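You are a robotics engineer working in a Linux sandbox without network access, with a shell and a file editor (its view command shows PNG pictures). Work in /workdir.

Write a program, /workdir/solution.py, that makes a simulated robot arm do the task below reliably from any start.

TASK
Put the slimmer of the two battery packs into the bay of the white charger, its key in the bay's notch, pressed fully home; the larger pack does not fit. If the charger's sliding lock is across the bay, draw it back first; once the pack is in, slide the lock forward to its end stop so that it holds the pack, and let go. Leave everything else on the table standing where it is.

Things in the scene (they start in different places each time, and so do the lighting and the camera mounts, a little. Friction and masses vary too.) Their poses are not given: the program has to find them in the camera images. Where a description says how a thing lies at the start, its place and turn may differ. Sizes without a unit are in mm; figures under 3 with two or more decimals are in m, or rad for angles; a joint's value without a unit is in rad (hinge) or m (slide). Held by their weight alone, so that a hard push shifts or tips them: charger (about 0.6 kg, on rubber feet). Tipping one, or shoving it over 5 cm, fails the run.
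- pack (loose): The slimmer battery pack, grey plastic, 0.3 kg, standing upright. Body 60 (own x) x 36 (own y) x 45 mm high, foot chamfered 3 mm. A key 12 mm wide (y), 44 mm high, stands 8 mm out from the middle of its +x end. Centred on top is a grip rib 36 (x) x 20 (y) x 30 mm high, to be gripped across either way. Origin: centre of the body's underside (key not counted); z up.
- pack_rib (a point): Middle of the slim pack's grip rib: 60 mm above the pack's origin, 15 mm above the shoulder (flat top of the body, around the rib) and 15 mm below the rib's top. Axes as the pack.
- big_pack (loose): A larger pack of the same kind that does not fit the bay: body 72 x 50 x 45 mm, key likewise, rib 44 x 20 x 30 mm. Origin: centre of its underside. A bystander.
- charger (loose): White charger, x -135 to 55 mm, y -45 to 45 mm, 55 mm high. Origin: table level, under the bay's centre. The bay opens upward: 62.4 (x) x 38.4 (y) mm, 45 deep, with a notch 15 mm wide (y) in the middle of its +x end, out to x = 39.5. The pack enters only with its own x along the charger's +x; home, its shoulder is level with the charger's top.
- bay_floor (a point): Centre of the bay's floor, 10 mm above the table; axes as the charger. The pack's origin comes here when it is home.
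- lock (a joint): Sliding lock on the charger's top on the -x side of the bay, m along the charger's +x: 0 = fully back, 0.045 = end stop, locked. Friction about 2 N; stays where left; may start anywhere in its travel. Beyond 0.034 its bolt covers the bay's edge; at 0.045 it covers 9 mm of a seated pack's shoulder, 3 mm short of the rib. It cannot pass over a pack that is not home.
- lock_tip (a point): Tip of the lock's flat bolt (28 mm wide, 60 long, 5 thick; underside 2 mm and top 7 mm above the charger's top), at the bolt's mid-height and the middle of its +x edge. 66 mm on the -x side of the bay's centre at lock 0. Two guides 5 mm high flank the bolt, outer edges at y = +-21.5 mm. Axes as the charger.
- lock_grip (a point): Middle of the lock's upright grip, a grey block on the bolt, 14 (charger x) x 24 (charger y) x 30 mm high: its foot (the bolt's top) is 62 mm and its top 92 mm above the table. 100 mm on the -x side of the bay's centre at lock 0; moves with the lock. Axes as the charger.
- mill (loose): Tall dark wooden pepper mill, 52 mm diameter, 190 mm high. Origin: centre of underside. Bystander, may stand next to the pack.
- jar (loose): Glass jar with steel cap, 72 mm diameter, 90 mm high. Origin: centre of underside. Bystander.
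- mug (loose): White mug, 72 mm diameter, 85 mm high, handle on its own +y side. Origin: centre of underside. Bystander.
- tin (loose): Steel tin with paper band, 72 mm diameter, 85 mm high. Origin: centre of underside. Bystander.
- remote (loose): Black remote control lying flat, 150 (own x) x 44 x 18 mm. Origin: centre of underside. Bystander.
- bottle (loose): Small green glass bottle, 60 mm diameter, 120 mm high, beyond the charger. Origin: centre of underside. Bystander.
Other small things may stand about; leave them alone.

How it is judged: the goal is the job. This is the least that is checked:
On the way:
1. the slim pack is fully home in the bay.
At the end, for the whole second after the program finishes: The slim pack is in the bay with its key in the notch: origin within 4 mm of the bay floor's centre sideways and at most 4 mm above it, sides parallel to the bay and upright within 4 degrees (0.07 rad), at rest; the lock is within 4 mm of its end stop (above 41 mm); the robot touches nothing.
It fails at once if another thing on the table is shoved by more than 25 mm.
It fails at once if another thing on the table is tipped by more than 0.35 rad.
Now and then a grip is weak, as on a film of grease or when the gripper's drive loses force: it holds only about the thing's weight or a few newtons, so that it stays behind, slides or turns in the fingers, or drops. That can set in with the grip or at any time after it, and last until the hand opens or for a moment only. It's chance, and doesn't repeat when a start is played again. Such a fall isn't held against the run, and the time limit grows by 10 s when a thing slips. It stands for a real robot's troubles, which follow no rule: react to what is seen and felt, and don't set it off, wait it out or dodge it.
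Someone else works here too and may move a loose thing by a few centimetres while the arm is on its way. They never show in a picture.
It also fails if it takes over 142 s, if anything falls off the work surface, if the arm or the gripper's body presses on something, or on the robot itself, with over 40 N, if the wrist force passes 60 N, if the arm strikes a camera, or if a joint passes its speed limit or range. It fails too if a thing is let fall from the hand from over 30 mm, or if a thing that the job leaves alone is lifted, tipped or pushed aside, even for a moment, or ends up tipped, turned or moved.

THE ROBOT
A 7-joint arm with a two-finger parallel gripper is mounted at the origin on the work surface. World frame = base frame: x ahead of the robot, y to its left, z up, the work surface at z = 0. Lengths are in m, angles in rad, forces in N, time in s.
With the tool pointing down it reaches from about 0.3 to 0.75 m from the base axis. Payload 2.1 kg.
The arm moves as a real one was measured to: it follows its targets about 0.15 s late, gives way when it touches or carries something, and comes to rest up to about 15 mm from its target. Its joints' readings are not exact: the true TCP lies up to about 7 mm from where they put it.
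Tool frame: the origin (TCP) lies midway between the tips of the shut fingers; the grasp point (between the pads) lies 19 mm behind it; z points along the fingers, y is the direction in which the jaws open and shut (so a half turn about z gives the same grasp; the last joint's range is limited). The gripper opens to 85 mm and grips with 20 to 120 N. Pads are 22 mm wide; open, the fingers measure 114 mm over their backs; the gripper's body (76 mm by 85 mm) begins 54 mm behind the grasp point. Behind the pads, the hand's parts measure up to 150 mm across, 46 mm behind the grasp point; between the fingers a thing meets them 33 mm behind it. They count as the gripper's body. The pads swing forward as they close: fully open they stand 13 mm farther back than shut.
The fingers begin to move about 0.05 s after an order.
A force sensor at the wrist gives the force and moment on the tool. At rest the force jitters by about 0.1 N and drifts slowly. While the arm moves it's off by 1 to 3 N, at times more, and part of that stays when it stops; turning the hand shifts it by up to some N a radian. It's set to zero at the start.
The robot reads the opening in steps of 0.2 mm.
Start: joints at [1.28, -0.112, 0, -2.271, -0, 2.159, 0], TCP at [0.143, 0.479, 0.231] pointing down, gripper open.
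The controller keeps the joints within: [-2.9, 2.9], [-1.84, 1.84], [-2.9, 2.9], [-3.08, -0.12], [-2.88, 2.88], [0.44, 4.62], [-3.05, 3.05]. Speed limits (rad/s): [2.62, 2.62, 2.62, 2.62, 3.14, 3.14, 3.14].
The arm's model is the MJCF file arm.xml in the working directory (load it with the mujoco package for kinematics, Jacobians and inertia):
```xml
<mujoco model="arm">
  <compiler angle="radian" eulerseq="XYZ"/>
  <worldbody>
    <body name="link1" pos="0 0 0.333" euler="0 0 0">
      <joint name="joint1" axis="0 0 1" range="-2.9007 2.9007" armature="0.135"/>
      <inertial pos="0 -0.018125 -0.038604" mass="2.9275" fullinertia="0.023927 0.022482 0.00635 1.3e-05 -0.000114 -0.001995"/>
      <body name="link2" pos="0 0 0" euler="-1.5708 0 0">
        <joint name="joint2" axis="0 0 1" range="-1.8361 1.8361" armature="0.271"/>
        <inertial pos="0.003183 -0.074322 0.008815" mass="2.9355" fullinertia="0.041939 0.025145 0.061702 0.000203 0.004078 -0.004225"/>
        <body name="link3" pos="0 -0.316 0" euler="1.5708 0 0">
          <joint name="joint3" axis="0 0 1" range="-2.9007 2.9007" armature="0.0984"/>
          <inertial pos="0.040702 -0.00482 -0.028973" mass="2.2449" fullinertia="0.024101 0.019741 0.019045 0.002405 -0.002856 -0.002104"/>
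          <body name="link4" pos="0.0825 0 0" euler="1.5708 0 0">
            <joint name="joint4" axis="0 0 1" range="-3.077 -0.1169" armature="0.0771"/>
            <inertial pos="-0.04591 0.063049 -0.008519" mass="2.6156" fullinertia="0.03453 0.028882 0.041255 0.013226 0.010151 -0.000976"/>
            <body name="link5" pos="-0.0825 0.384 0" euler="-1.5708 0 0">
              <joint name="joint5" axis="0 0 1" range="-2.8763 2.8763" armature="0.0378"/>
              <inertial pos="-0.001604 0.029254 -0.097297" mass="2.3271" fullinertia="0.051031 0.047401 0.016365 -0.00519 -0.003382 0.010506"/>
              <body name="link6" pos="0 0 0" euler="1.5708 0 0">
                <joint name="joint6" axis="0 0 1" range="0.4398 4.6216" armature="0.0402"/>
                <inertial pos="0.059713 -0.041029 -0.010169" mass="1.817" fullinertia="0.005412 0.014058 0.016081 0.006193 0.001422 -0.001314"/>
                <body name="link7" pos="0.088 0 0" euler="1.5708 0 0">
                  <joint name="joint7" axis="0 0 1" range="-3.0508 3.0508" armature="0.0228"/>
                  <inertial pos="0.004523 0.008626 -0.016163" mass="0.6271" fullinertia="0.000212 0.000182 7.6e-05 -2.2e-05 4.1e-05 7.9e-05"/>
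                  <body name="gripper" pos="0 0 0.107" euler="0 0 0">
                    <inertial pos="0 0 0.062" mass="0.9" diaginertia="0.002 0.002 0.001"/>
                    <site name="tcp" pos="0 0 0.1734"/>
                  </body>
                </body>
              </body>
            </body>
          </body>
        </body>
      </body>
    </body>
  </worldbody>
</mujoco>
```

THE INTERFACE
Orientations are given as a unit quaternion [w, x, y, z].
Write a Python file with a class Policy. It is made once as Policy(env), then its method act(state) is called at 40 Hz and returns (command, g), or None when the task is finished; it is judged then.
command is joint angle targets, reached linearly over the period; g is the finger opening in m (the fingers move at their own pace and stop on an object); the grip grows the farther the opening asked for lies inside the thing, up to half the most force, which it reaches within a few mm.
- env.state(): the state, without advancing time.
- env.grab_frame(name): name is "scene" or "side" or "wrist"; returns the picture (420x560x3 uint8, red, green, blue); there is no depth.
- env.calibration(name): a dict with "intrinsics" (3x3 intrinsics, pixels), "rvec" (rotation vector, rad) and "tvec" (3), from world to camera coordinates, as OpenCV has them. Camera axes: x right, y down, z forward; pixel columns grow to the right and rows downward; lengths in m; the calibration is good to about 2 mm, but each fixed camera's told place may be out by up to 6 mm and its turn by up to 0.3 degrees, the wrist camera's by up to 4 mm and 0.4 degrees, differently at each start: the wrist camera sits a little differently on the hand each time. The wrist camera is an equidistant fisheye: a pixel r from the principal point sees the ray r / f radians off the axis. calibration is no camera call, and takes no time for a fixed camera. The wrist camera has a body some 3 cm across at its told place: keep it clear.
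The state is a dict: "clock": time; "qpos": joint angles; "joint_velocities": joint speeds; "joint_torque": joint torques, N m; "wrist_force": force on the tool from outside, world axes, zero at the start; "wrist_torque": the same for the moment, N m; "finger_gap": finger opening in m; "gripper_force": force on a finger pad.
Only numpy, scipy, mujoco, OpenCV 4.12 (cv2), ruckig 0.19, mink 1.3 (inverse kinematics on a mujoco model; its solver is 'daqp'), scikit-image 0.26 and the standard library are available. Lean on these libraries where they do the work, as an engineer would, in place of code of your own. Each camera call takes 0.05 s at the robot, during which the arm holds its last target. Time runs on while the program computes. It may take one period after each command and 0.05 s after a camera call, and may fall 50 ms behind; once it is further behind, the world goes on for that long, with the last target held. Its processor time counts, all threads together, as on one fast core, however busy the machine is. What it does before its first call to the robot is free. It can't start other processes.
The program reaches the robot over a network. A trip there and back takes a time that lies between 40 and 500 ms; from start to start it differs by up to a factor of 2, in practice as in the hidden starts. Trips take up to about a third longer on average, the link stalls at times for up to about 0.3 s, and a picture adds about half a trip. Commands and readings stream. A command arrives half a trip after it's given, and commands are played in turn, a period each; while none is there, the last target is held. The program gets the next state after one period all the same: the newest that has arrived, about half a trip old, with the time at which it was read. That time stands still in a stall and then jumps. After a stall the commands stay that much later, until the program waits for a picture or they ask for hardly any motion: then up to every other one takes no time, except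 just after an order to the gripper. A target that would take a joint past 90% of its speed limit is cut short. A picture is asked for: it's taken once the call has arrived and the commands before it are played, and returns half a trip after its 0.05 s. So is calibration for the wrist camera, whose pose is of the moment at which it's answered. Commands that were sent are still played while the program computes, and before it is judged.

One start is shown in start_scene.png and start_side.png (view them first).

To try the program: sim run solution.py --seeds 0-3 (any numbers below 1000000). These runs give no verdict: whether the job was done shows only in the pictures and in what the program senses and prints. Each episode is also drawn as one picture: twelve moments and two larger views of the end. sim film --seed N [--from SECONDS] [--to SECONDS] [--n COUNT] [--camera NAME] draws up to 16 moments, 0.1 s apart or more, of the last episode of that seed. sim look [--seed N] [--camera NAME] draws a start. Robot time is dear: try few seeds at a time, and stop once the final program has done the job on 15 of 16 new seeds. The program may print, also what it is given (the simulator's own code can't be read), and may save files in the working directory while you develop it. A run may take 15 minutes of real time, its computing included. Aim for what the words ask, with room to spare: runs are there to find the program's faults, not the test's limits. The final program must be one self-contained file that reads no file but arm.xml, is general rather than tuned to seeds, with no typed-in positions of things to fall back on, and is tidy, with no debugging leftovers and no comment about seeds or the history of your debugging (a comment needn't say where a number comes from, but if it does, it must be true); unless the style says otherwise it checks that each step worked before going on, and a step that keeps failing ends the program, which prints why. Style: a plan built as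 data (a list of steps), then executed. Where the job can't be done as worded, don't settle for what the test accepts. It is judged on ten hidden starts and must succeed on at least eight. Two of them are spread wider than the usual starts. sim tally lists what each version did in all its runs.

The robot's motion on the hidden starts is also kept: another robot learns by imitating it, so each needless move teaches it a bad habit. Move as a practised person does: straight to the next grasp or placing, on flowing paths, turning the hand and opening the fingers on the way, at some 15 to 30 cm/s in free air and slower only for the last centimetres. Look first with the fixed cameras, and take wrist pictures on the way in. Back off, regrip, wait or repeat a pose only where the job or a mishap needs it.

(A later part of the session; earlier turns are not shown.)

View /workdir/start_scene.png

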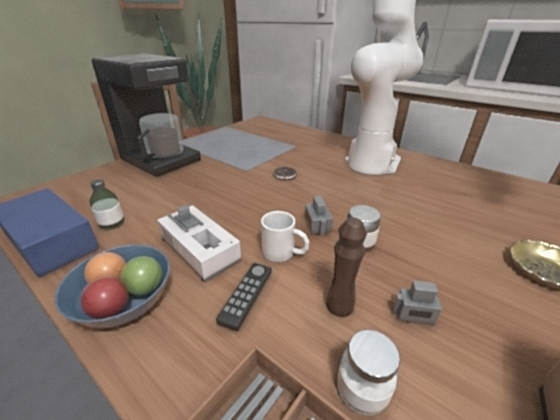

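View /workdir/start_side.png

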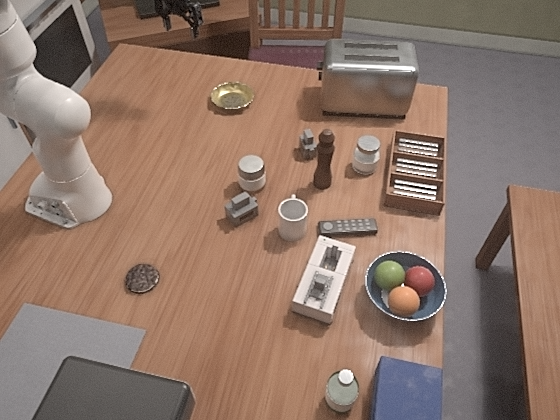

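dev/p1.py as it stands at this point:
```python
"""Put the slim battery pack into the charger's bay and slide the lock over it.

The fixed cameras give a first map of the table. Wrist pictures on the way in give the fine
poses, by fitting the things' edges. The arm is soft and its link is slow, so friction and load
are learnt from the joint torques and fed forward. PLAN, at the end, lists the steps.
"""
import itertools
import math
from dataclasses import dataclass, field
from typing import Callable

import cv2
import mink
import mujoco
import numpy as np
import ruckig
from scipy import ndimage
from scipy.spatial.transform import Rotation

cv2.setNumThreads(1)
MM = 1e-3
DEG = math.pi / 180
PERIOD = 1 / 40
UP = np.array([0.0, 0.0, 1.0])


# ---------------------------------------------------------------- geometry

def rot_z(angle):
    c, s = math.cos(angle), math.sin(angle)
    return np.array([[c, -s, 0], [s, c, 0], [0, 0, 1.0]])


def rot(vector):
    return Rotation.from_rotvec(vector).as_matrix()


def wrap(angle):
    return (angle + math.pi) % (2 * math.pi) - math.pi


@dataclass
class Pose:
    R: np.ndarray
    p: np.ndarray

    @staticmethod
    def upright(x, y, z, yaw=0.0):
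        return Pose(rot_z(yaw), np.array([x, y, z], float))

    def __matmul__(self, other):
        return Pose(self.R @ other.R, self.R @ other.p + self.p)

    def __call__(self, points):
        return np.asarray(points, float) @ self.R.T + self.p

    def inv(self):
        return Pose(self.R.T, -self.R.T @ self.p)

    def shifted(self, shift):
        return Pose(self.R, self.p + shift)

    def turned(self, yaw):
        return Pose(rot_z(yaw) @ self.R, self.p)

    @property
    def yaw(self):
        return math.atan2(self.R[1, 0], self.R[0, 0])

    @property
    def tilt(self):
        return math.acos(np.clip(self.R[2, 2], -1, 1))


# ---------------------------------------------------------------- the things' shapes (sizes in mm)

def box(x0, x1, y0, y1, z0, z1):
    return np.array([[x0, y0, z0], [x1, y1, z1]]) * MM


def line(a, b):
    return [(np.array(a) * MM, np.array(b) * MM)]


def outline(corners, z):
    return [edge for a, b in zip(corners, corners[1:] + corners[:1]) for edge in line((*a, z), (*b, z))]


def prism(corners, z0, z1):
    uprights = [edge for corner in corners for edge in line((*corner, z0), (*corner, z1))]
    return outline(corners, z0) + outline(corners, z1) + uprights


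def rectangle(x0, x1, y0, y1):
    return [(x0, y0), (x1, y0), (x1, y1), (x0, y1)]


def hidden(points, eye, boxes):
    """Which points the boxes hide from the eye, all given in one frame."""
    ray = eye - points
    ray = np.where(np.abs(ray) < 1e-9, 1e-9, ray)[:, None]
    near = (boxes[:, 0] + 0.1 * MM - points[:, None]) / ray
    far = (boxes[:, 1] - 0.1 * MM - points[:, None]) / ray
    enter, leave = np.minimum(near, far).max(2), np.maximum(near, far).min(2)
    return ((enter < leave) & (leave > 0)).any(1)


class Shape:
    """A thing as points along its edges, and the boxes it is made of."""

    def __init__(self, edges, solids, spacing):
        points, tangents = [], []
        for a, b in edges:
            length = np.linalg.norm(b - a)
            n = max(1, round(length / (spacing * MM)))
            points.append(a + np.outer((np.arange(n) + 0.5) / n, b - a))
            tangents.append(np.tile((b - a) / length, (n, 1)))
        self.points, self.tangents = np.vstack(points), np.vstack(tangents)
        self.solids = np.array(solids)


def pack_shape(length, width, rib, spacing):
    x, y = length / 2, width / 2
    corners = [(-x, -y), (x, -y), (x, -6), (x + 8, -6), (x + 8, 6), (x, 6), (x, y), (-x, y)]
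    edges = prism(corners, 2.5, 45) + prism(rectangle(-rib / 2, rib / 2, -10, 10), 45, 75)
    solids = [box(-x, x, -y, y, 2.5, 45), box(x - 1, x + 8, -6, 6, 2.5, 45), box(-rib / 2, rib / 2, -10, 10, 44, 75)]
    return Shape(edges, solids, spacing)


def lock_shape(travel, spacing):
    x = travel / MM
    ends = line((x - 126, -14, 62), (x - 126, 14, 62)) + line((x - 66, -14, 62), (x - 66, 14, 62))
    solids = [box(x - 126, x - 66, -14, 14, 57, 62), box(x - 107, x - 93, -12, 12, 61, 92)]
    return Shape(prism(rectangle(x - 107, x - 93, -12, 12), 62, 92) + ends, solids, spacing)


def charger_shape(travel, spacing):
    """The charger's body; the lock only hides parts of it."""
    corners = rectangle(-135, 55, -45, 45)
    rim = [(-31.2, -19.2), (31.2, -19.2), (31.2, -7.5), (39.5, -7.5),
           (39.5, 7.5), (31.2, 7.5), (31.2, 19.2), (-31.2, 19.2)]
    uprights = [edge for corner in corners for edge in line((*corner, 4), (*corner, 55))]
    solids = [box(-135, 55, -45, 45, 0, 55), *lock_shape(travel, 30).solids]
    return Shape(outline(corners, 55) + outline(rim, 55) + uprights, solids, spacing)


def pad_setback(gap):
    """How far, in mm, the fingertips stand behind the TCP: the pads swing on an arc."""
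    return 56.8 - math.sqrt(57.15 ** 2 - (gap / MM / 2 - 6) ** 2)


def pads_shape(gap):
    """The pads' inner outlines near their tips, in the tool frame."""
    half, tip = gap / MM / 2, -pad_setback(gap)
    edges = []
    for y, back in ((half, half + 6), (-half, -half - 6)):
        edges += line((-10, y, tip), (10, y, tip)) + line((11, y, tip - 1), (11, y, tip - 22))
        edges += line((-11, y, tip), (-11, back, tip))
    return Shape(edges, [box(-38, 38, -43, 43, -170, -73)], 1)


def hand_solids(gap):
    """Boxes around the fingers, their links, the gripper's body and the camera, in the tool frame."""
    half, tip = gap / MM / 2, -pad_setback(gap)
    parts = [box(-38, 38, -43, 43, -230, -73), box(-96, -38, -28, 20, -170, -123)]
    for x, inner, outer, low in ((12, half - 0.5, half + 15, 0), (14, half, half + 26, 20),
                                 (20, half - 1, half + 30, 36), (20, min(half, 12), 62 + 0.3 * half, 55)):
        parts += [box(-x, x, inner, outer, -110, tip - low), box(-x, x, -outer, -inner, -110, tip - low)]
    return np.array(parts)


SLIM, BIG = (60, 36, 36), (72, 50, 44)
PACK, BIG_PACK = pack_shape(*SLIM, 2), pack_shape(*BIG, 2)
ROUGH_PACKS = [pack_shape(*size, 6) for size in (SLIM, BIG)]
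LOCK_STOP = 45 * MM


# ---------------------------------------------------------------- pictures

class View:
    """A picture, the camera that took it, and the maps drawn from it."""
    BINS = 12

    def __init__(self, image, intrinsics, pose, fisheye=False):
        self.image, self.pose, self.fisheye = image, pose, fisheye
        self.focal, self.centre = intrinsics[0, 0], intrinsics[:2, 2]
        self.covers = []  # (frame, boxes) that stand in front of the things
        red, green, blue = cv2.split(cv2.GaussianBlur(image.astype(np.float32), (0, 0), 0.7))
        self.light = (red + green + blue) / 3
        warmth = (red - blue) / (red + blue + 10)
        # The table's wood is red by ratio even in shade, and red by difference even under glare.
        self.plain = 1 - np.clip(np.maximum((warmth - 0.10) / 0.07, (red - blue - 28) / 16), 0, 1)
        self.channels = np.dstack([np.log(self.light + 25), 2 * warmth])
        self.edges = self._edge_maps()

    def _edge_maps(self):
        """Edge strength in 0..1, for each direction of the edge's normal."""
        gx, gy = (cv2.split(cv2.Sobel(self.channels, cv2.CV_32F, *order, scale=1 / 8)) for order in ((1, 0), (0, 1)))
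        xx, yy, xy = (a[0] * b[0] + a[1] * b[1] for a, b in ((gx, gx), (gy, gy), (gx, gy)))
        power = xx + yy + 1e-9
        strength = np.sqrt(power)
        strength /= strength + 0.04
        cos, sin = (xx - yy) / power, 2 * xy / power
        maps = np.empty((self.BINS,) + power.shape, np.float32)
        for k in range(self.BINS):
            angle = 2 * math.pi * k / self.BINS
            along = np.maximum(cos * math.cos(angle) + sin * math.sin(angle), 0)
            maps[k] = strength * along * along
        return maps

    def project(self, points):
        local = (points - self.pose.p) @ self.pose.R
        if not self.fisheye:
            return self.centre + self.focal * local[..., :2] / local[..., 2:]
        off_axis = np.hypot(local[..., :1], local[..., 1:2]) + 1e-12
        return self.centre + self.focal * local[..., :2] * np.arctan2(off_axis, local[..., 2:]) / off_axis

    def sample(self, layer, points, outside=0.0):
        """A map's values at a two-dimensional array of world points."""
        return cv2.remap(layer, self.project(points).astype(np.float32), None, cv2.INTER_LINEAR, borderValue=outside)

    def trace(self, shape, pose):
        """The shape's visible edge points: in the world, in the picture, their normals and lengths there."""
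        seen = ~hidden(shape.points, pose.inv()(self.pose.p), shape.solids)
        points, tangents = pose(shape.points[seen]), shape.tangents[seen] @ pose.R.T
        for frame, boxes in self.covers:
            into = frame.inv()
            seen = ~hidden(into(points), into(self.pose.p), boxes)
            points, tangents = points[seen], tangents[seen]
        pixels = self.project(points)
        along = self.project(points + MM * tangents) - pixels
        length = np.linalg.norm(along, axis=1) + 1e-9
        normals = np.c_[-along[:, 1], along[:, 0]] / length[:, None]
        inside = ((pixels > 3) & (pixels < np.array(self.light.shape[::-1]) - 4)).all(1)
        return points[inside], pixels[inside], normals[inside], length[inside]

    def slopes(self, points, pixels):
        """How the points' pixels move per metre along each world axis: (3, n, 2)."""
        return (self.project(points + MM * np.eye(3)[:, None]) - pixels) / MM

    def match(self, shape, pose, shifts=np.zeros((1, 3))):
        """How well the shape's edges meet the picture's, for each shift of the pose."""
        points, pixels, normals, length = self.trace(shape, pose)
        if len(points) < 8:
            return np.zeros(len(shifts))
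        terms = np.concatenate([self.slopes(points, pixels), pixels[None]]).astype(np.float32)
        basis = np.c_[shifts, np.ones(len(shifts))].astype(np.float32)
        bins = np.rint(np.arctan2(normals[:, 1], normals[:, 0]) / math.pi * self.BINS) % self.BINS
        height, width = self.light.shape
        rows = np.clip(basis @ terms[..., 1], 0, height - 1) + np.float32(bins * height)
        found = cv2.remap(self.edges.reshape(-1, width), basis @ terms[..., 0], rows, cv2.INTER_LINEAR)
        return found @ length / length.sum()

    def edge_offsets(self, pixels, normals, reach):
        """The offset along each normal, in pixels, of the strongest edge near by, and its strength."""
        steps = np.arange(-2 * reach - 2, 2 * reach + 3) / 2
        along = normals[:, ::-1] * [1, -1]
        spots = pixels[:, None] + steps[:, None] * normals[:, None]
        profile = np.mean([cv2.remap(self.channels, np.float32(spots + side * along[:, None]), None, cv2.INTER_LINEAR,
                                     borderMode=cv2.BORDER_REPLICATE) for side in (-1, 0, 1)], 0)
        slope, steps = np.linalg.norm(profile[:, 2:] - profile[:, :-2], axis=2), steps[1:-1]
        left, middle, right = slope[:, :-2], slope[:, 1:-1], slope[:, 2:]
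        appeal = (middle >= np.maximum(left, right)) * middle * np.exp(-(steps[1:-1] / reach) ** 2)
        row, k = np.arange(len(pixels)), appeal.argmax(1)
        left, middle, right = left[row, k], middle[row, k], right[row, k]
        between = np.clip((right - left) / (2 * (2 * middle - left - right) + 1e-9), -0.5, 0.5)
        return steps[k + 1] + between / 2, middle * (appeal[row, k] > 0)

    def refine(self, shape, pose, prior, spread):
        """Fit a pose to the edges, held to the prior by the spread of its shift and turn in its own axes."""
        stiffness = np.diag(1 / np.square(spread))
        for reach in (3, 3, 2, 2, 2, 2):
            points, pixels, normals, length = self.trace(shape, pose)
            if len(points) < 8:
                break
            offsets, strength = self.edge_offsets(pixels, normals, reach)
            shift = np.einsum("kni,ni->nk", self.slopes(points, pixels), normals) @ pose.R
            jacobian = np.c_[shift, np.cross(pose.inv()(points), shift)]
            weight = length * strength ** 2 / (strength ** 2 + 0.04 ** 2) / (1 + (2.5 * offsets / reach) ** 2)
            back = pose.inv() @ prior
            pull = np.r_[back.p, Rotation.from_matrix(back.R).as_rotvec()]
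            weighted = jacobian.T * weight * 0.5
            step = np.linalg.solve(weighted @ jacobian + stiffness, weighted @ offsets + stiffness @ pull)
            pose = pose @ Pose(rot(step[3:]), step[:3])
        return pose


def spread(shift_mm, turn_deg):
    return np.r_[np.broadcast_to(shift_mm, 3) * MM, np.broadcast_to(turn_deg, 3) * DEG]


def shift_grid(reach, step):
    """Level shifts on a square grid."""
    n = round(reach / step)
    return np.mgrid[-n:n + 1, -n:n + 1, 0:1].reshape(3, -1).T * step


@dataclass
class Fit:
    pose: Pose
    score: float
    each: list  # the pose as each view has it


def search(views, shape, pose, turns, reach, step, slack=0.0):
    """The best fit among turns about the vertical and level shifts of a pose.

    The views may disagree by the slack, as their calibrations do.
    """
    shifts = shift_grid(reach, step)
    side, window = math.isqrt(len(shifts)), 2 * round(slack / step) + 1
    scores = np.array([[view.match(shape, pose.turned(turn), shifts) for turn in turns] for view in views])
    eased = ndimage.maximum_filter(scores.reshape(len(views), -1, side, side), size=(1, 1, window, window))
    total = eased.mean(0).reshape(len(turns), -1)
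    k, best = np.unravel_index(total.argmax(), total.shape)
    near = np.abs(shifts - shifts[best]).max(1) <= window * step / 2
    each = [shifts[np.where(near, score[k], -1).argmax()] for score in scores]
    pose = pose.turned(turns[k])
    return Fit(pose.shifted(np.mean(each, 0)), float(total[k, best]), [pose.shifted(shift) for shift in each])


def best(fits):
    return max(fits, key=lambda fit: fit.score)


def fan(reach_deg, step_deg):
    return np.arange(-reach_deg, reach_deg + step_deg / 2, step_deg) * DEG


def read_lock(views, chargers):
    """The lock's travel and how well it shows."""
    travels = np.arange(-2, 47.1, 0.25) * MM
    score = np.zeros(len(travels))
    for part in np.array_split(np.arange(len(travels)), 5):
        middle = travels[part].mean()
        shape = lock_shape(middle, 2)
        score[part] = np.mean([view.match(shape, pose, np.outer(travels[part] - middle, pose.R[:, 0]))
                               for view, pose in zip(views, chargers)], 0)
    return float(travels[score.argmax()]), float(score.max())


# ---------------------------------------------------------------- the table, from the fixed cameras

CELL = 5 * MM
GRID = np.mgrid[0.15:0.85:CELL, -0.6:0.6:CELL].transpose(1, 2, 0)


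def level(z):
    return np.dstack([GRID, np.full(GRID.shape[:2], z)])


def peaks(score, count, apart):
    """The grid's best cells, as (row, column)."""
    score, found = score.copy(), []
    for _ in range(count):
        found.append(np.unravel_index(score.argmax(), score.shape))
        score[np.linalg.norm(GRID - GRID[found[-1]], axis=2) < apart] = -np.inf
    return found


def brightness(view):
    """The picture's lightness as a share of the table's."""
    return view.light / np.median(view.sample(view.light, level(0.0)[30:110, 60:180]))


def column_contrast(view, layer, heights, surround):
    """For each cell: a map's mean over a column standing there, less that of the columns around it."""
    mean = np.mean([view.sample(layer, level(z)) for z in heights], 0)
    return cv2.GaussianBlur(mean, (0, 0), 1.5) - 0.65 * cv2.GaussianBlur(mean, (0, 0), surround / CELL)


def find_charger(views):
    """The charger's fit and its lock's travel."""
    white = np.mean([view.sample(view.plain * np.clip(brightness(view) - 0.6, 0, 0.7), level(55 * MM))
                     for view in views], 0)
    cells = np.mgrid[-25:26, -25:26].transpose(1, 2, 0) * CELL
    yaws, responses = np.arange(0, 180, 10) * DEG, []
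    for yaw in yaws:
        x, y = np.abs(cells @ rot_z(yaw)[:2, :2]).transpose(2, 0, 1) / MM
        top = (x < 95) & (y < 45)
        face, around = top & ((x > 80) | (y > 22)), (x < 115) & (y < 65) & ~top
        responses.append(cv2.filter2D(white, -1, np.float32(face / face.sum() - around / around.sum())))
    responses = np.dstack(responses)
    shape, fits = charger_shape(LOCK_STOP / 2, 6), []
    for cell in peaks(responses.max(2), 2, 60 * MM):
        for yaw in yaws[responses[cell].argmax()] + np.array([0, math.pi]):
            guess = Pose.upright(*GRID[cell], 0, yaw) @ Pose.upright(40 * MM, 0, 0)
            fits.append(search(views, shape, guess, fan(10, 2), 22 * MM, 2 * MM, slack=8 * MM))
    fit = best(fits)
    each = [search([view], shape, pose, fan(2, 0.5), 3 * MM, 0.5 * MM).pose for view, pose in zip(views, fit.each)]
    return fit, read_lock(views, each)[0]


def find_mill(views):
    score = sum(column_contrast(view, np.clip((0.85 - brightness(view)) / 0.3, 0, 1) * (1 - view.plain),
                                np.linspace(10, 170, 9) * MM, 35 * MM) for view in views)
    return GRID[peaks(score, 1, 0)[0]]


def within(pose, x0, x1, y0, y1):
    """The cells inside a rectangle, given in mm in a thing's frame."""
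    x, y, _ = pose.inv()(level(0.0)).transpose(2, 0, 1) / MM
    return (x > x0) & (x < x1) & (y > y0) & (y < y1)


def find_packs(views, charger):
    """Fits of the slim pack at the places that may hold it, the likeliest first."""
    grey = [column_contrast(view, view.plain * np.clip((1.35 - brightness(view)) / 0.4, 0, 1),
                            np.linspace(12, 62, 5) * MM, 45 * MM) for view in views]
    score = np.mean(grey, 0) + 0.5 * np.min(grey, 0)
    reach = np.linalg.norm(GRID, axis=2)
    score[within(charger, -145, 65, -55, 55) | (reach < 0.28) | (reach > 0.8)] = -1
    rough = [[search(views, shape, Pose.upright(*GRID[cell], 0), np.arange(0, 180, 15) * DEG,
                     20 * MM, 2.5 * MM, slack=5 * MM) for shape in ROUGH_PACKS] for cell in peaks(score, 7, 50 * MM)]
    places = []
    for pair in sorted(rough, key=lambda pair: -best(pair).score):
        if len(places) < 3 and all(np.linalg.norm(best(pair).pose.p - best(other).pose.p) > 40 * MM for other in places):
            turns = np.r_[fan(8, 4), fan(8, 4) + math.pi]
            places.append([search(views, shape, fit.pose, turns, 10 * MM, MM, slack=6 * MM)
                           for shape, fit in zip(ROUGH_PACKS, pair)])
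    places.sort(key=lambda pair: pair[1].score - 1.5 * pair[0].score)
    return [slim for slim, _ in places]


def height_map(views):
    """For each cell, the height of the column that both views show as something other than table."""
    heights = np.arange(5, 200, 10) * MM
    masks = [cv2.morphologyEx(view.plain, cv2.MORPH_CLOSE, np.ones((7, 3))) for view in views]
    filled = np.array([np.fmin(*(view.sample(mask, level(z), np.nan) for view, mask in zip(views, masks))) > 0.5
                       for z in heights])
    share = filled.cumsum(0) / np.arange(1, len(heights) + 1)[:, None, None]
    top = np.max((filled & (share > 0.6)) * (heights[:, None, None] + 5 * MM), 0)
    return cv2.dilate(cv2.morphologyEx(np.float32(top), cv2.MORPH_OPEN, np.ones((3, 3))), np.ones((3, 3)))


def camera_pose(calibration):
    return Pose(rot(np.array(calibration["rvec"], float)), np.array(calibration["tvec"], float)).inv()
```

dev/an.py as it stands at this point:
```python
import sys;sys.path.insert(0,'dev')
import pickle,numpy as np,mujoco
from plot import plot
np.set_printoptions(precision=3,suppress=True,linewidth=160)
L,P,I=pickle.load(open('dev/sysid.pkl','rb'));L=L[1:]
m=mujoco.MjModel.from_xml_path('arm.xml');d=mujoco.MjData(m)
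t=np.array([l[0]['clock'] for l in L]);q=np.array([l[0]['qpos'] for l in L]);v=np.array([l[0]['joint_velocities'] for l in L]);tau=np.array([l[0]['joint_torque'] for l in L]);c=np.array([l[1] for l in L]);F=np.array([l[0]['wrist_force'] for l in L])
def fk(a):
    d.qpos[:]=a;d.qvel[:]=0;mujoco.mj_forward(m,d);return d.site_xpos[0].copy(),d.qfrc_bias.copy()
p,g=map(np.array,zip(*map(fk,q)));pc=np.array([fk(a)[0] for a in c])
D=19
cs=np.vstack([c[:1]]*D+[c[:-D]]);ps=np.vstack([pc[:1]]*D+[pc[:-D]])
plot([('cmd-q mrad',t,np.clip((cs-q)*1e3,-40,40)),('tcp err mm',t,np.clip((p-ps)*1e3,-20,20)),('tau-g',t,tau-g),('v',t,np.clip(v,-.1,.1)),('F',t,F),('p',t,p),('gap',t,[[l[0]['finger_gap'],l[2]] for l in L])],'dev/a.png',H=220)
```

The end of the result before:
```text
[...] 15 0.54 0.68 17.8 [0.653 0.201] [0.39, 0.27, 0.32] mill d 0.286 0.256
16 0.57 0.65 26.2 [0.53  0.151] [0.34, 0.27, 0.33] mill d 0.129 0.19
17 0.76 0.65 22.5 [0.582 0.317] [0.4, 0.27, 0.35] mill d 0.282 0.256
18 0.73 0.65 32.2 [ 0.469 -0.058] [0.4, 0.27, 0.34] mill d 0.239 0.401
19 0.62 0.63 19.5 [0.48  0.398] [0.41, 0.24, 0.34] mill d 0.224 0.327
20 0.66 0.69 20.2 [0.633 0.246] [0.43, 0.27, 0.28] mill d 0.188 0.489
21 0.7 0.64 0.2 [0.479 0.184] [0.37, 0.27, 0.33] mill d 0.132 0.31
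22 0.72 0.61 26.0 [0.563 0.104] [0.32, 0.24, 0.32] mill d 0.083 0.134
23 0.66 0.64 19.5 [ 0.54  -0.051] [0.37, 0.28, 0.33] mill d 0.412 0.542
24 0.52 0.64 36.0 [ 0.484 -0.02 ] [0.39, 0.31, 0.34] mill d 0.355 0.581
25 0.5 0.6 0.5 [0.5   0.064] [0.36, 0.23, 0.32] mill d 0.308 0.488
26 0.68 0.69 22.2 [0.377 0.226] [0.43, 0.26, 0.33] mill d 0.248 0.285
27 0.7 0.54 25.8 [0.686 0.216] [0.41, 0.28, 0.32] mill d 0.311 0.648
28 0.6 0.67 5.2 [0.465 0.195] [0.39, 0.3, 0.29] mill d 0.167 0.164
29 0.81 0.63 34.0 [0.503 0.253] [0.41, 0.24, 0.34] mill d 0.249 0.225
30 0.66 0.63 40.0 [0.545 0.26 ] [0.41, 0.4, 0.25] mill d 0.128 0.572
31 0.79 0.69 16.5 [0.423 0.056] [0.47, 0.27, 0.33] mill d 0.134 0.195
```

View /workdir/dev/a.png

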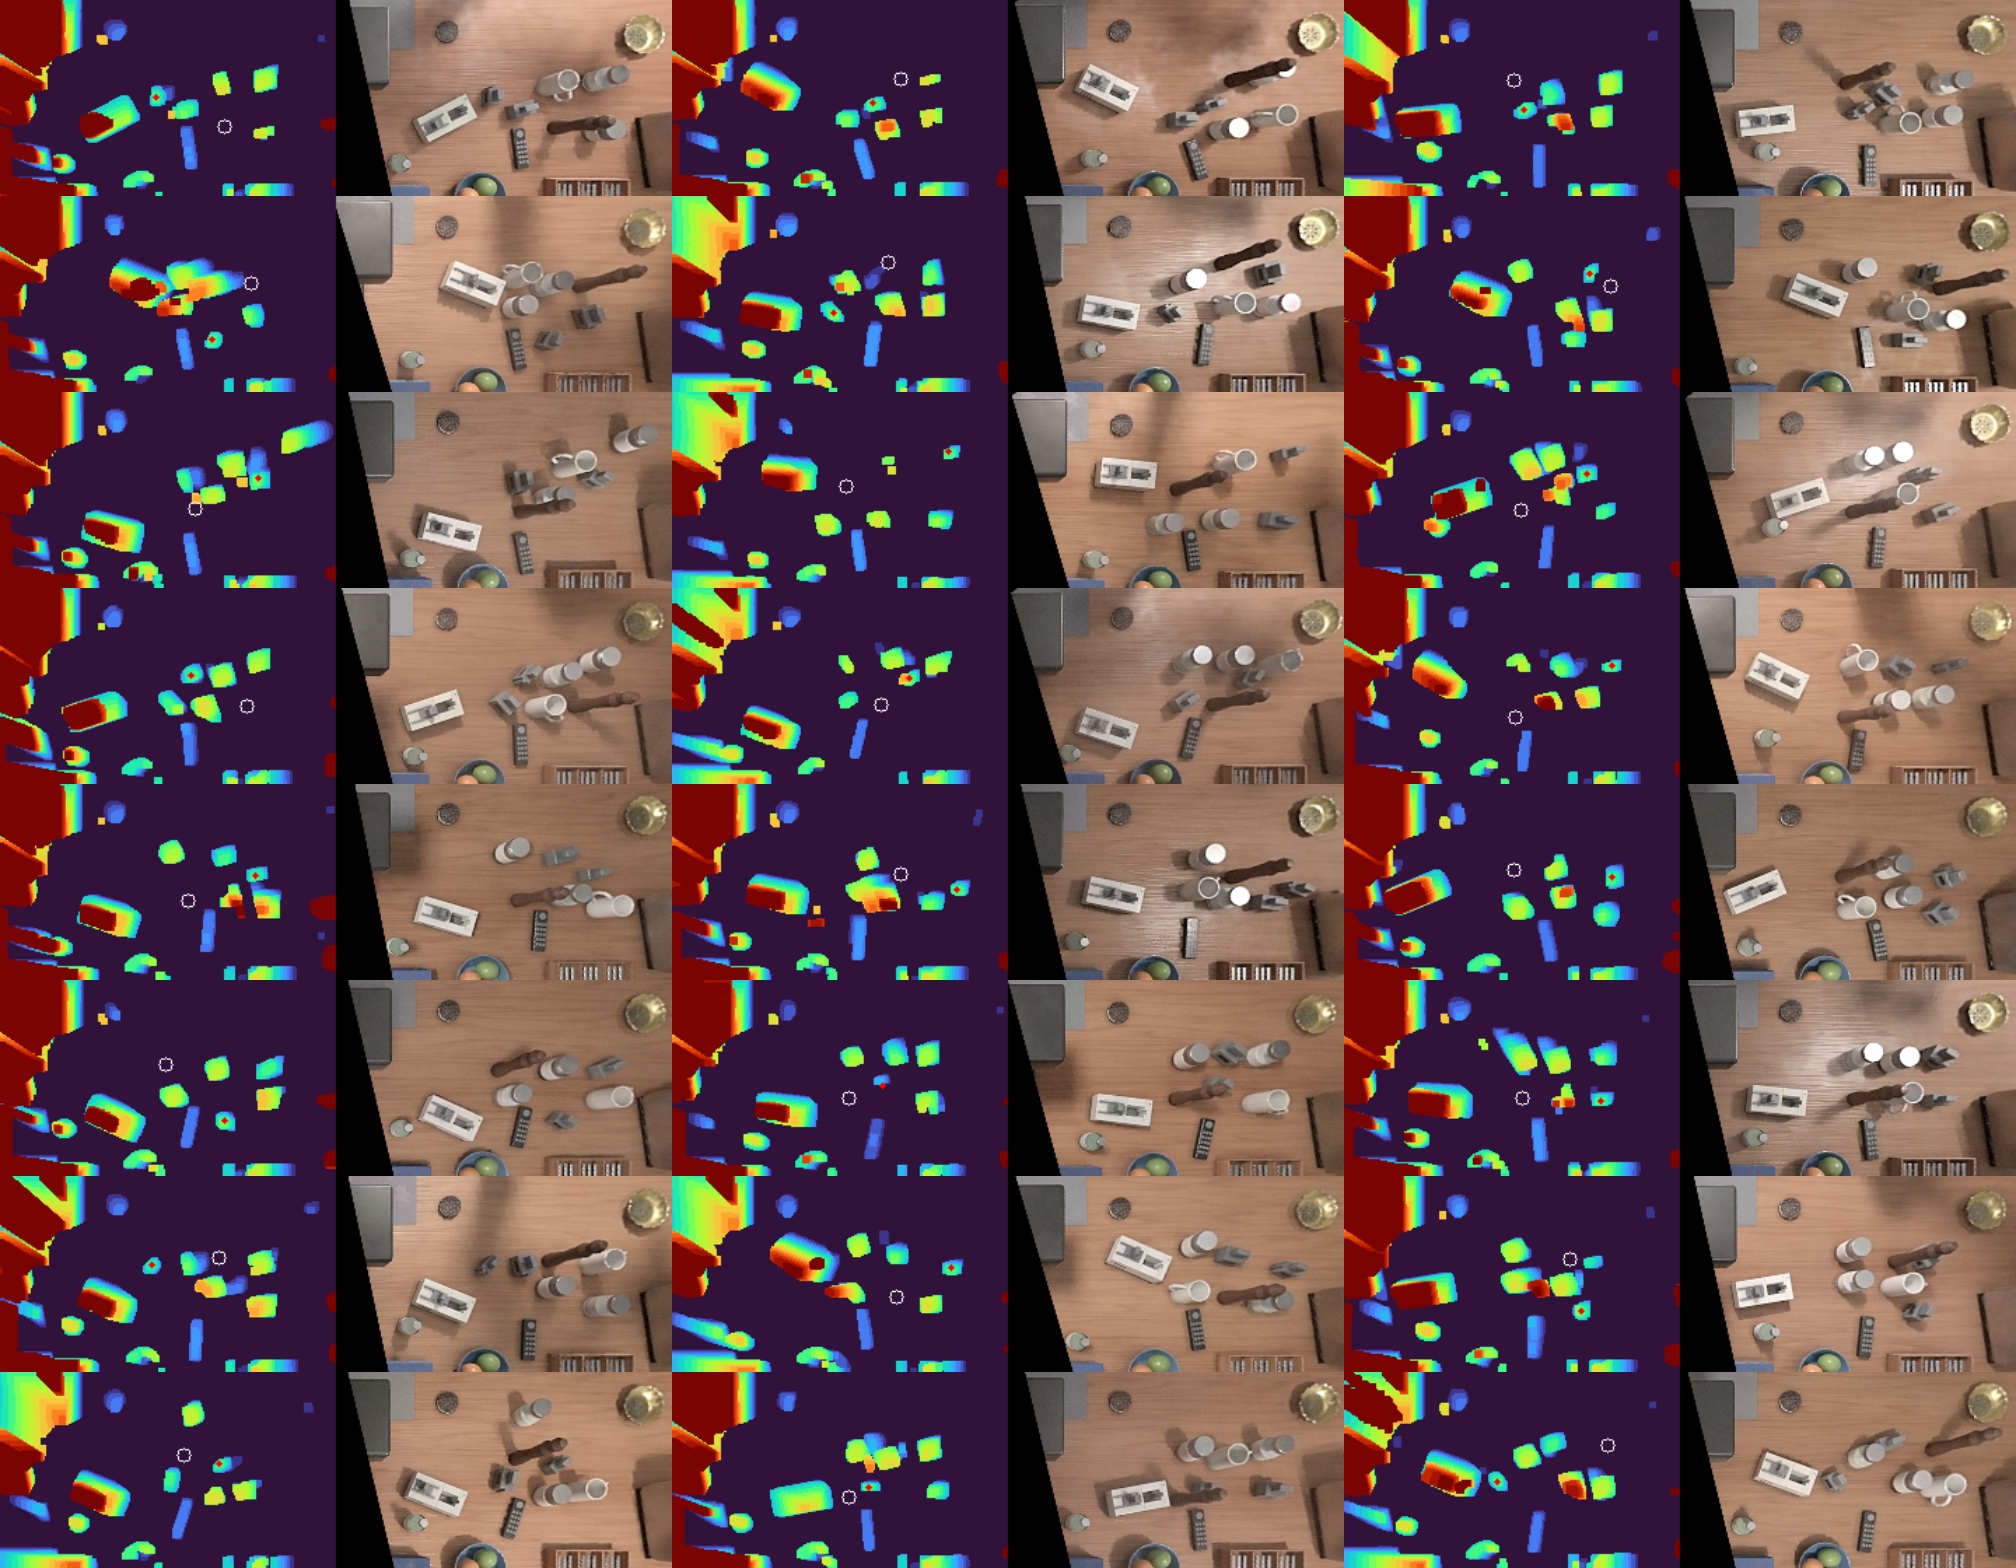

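```bash
cd /workdir; python - <<'E'
s=open('dev/p1.py').read()
s=s.replace('''    def project(self, points):
        local''','''    def halved(self):
        """The same view at half the size, in which edges are found from farther off."""
        focal, centre = self.focal / 2, (self.centre - 0.5) / 2
        small = cv2.resize(self.image, None, fx=0.5, fy=0.5, interpolation=cv2.INTER_AREA)
        view = View(small, np.c_[focal * np.eye(2), centre], self.pose, self.fisheye)
        view.covers = self.covers
        return view

    def project(self, points):
        local''')
s=s.replace('''def read_lock(''','''def locate(view, shape, guess, turns, reach, leeway=spread((20, 20, 4), (0.5, 0.5, 10))):
    """Find a thing in a wrist picture: a wide search, a narrow one, then a fit to its edges."""
    pose = search([view.halved()], shape, guess, turns, reach, 2.5 * MM).pose
    pose = search([view], shape, pose, fan(6, 1.5), 5 * MM, 0.8 * MM).pose
    pose = view.refine(shape, pose, pose, leeway)
    return Fit(pose, float(view.match(shape, pose)[0]), [pose])


def pad_offset(view, hand, gap):
    """Where the pads show, in the tool frame, against where the camera's told mount puts them."""
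    shape = pads_shape(gap)
    shifts = np.mgrid[-12:13, -12:13, -3:4].reshape(3, -1).T * [0.6 * MM, 0.6 * MM, 1.5 * MM]
    score = view.match(shape, hand, shifts @ hand.R.T) - 0.03 * (np.linalg.norm(shifts, axis=1) / (5 * MM)) ** 2
    pose = view.refine(shape, hand.shifted(hand.R @ shifts[score.argmax()]), hand, spread(2, 0.05))
    return hand.inv()(pose.p), float(view.match(shape, pose)[0])


def read_lock(''')
a=s.index('def height_map');b=s.index('def camera_pose')
s=s[:a]+'''def height_map(views, mill):
    """For each cell, the height of the column that neither view shows as bare table, up to a jar's."""
    masks = []
    for view in views:
        mask = cv2.morphologyEx(view.plain, cv2.MORPH_CLOSE, np.ones((7, 3)))
        foot, top, side = view.project(np.array([[*mill, 0], [*mill, MILL_HEIGHT], [*mill, 0] + MILL_RADIUS * view.pose.R[:, 0]]))
        cv2.line(mask, np.int32(foot), np.int32(top), 1.0, round(2 * np.linalg.norm(side - foot)))
        masks.append(mask)
    heights = np.arange(5 * MM, JAR_HEIGHT, 10 * MM)
    filled = np.array([np.minimum(*(view.sample(mask, level(z)) for view, mask in zip(views, masks))) > 0.5
                       for z in heights])
    share = filled.cumsum(0) / np.arange(1, len(heights) + 1)[:, None, None]
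    top = np.max((filled & (share > 0.6)) * (heights[:, None, None] + 5 * MM), 0)
    return cv2.morphologyEx(np.float32(top), cv2.MORPH_OPEN, np.ones((3, 3)))


'''+s[b:]
s=s.replace('LOCK_STOP = 45 * MM\n','LOCK_STOP = 45 * MM\nMILL_RADIUS, MILL_HEIGHT, JAR_HEIGHT = 26 * MM, 190 * MM, 90 * MM\n')
s=s.replace("parts = [box(-38, 38, -43, 43, -230, -73), box(-96, -38, -28, 20, -170, -123)]","parts = [box(-x, x, -y, y, -230, -73) for x, y in ((38, 20), (31, 33), (20, 43))]\n    parts.append(box(-96, -38, -28, 20, -170, -123))")
open('dev/p1.py','w').write(s)
E
cat > dev/draw.py <<'E'
import cv2,numpy as np
def show(v,items,S=3,crop=None,gamma=.75):
    im=cv2.resize((255*(v.image[...,::-1]/255)**gamma).astype(np.uint8),None,fx=S,fy=S,interpolation=cv2.INTER_CUBIC)
    for (sh,po),col in zip(items,[(0,0,255),(0,255,0),(255,0,0),(0,255,255),(255,0,255)]):
        for u in v.trace(sh,po)[1]: cv2.circle(im,tuple(np.rint((u+.5)*S-.5).astype(int)),1,col,-1)
    if crop: im=im[crop[2]*S:crop[3]*S,crop[0]*S:crop[1]*S]
    return im
E
cat > dev/t3.py <<'E'
import sys,pickle,time; sys.path.insert(0,'dev')
from p1 import *
from draw import show
np.set_printoptions(precision=2,suppress=True)
L,P,I=pickle.load(open('dev/sysid.pkl','rb'))
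m=mujoco.MjModel.from_xml_path('arm.xml');d=mujoco.MjData(m)
def fk(q):
    d.qpos[:]=q;mujoco.mj_forward(m,d);return Pose(d.site_xmat[0].reshape(3,3).copy(),d.site_xpos[0].copy())
mount=fk(P[0][4]['qpos']).inv()@camera_pose(P[0][3]);T=[]
for k,(im,a,b,cal,c,_) in enumerate(P):
    t=time.process_time()
    h=fk(b['qpos']);v=View(im,cal['intrinsics'],h@mount,True);g=b['finger_gap']
    off,sc=pad_offset(v,h,g);print('pad',off*1e3,sc,(h.p-fk(c['qpos']).p)*1e3)
    if k==0: continue
    v.pose=h@mount.shifted(-off);v.covers=[(h,hand_solids(g))]
    if k<3: sh=PACK;f=locate(v,sh,Pose.upright(*I[3],I[4]),fan(175,10),.055);it=[(sh,f.pose)];print('big',locate(v,BIG_PACK,f.pose,fan(5,5),.012).score,'flip',locate(v,PACK,f.pose.turned(math.pi),fan(5,5),.012).score)
    else:
        sh=charger_shape(I[2],3);f=locate(v,sh,Pose.upright(*I[0],I[1]),fan(21,3),.05);lk=read_lock([v],[f.pose]);print(lk);it=[(sh,f.pose),(lock_shape(lk[0],2),f.pose)]
    print(f.pose.p*1e3,f.pose.yaw/DEG,f.pose.R[:2,2]/DEG,f.score,time.process_time()-t)
    v.covers=[];T.append(show(v,it+[(pads_shape(g),h)],3,(170,370,10,370)))
cv2.imwrite('dev/a.png',np.hstack(T[1:]))
E
OMP_NUM_THREADS=1 python dev/t3.py
```

View /workdir/dev/a.png

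```text
pad [ 3.2   2.13 -2.57] 0.7725814477826614 [ 0.01 -0.   -0.  ]
pad [ 2.99  1.99 -2.79] 0.7287574118404415 [-0.  0. -0.]
big 0.0 flip 0.0
[ 437.45 -104.3     0.  ] -1.0000000000000062 [0. 0.] 0.0 0.10011447799999995
pad [ 2.98  1.98 -2.76] 0.662244399167138 [ 0.1  -0.01  0.03]
big 0.0 flip 0.0
[ 437.45 -104.3     0.  ] -1.0000000000000062 [0. 0.] 0.0 0.09974219099999992
pad [ 2.8   2.14 -3.27] 0.7821434899123438 [-0.    0.01 -0.  ]
(-0.002, 0.0)
[ 502.2  -236.16    0.  ] 90.99999999999999 [0. 0.] 0.0 0.055959164000000006
pad [ 3.1   1.99 -2.57] 0.6258742557470495 [0.01 0.01 0.01]
(-0.002, 0.0)
[ 502.2  -236.16    0.  ] 90.99999999999999 [0. 0.] 0.0 0.05104116199999997
```

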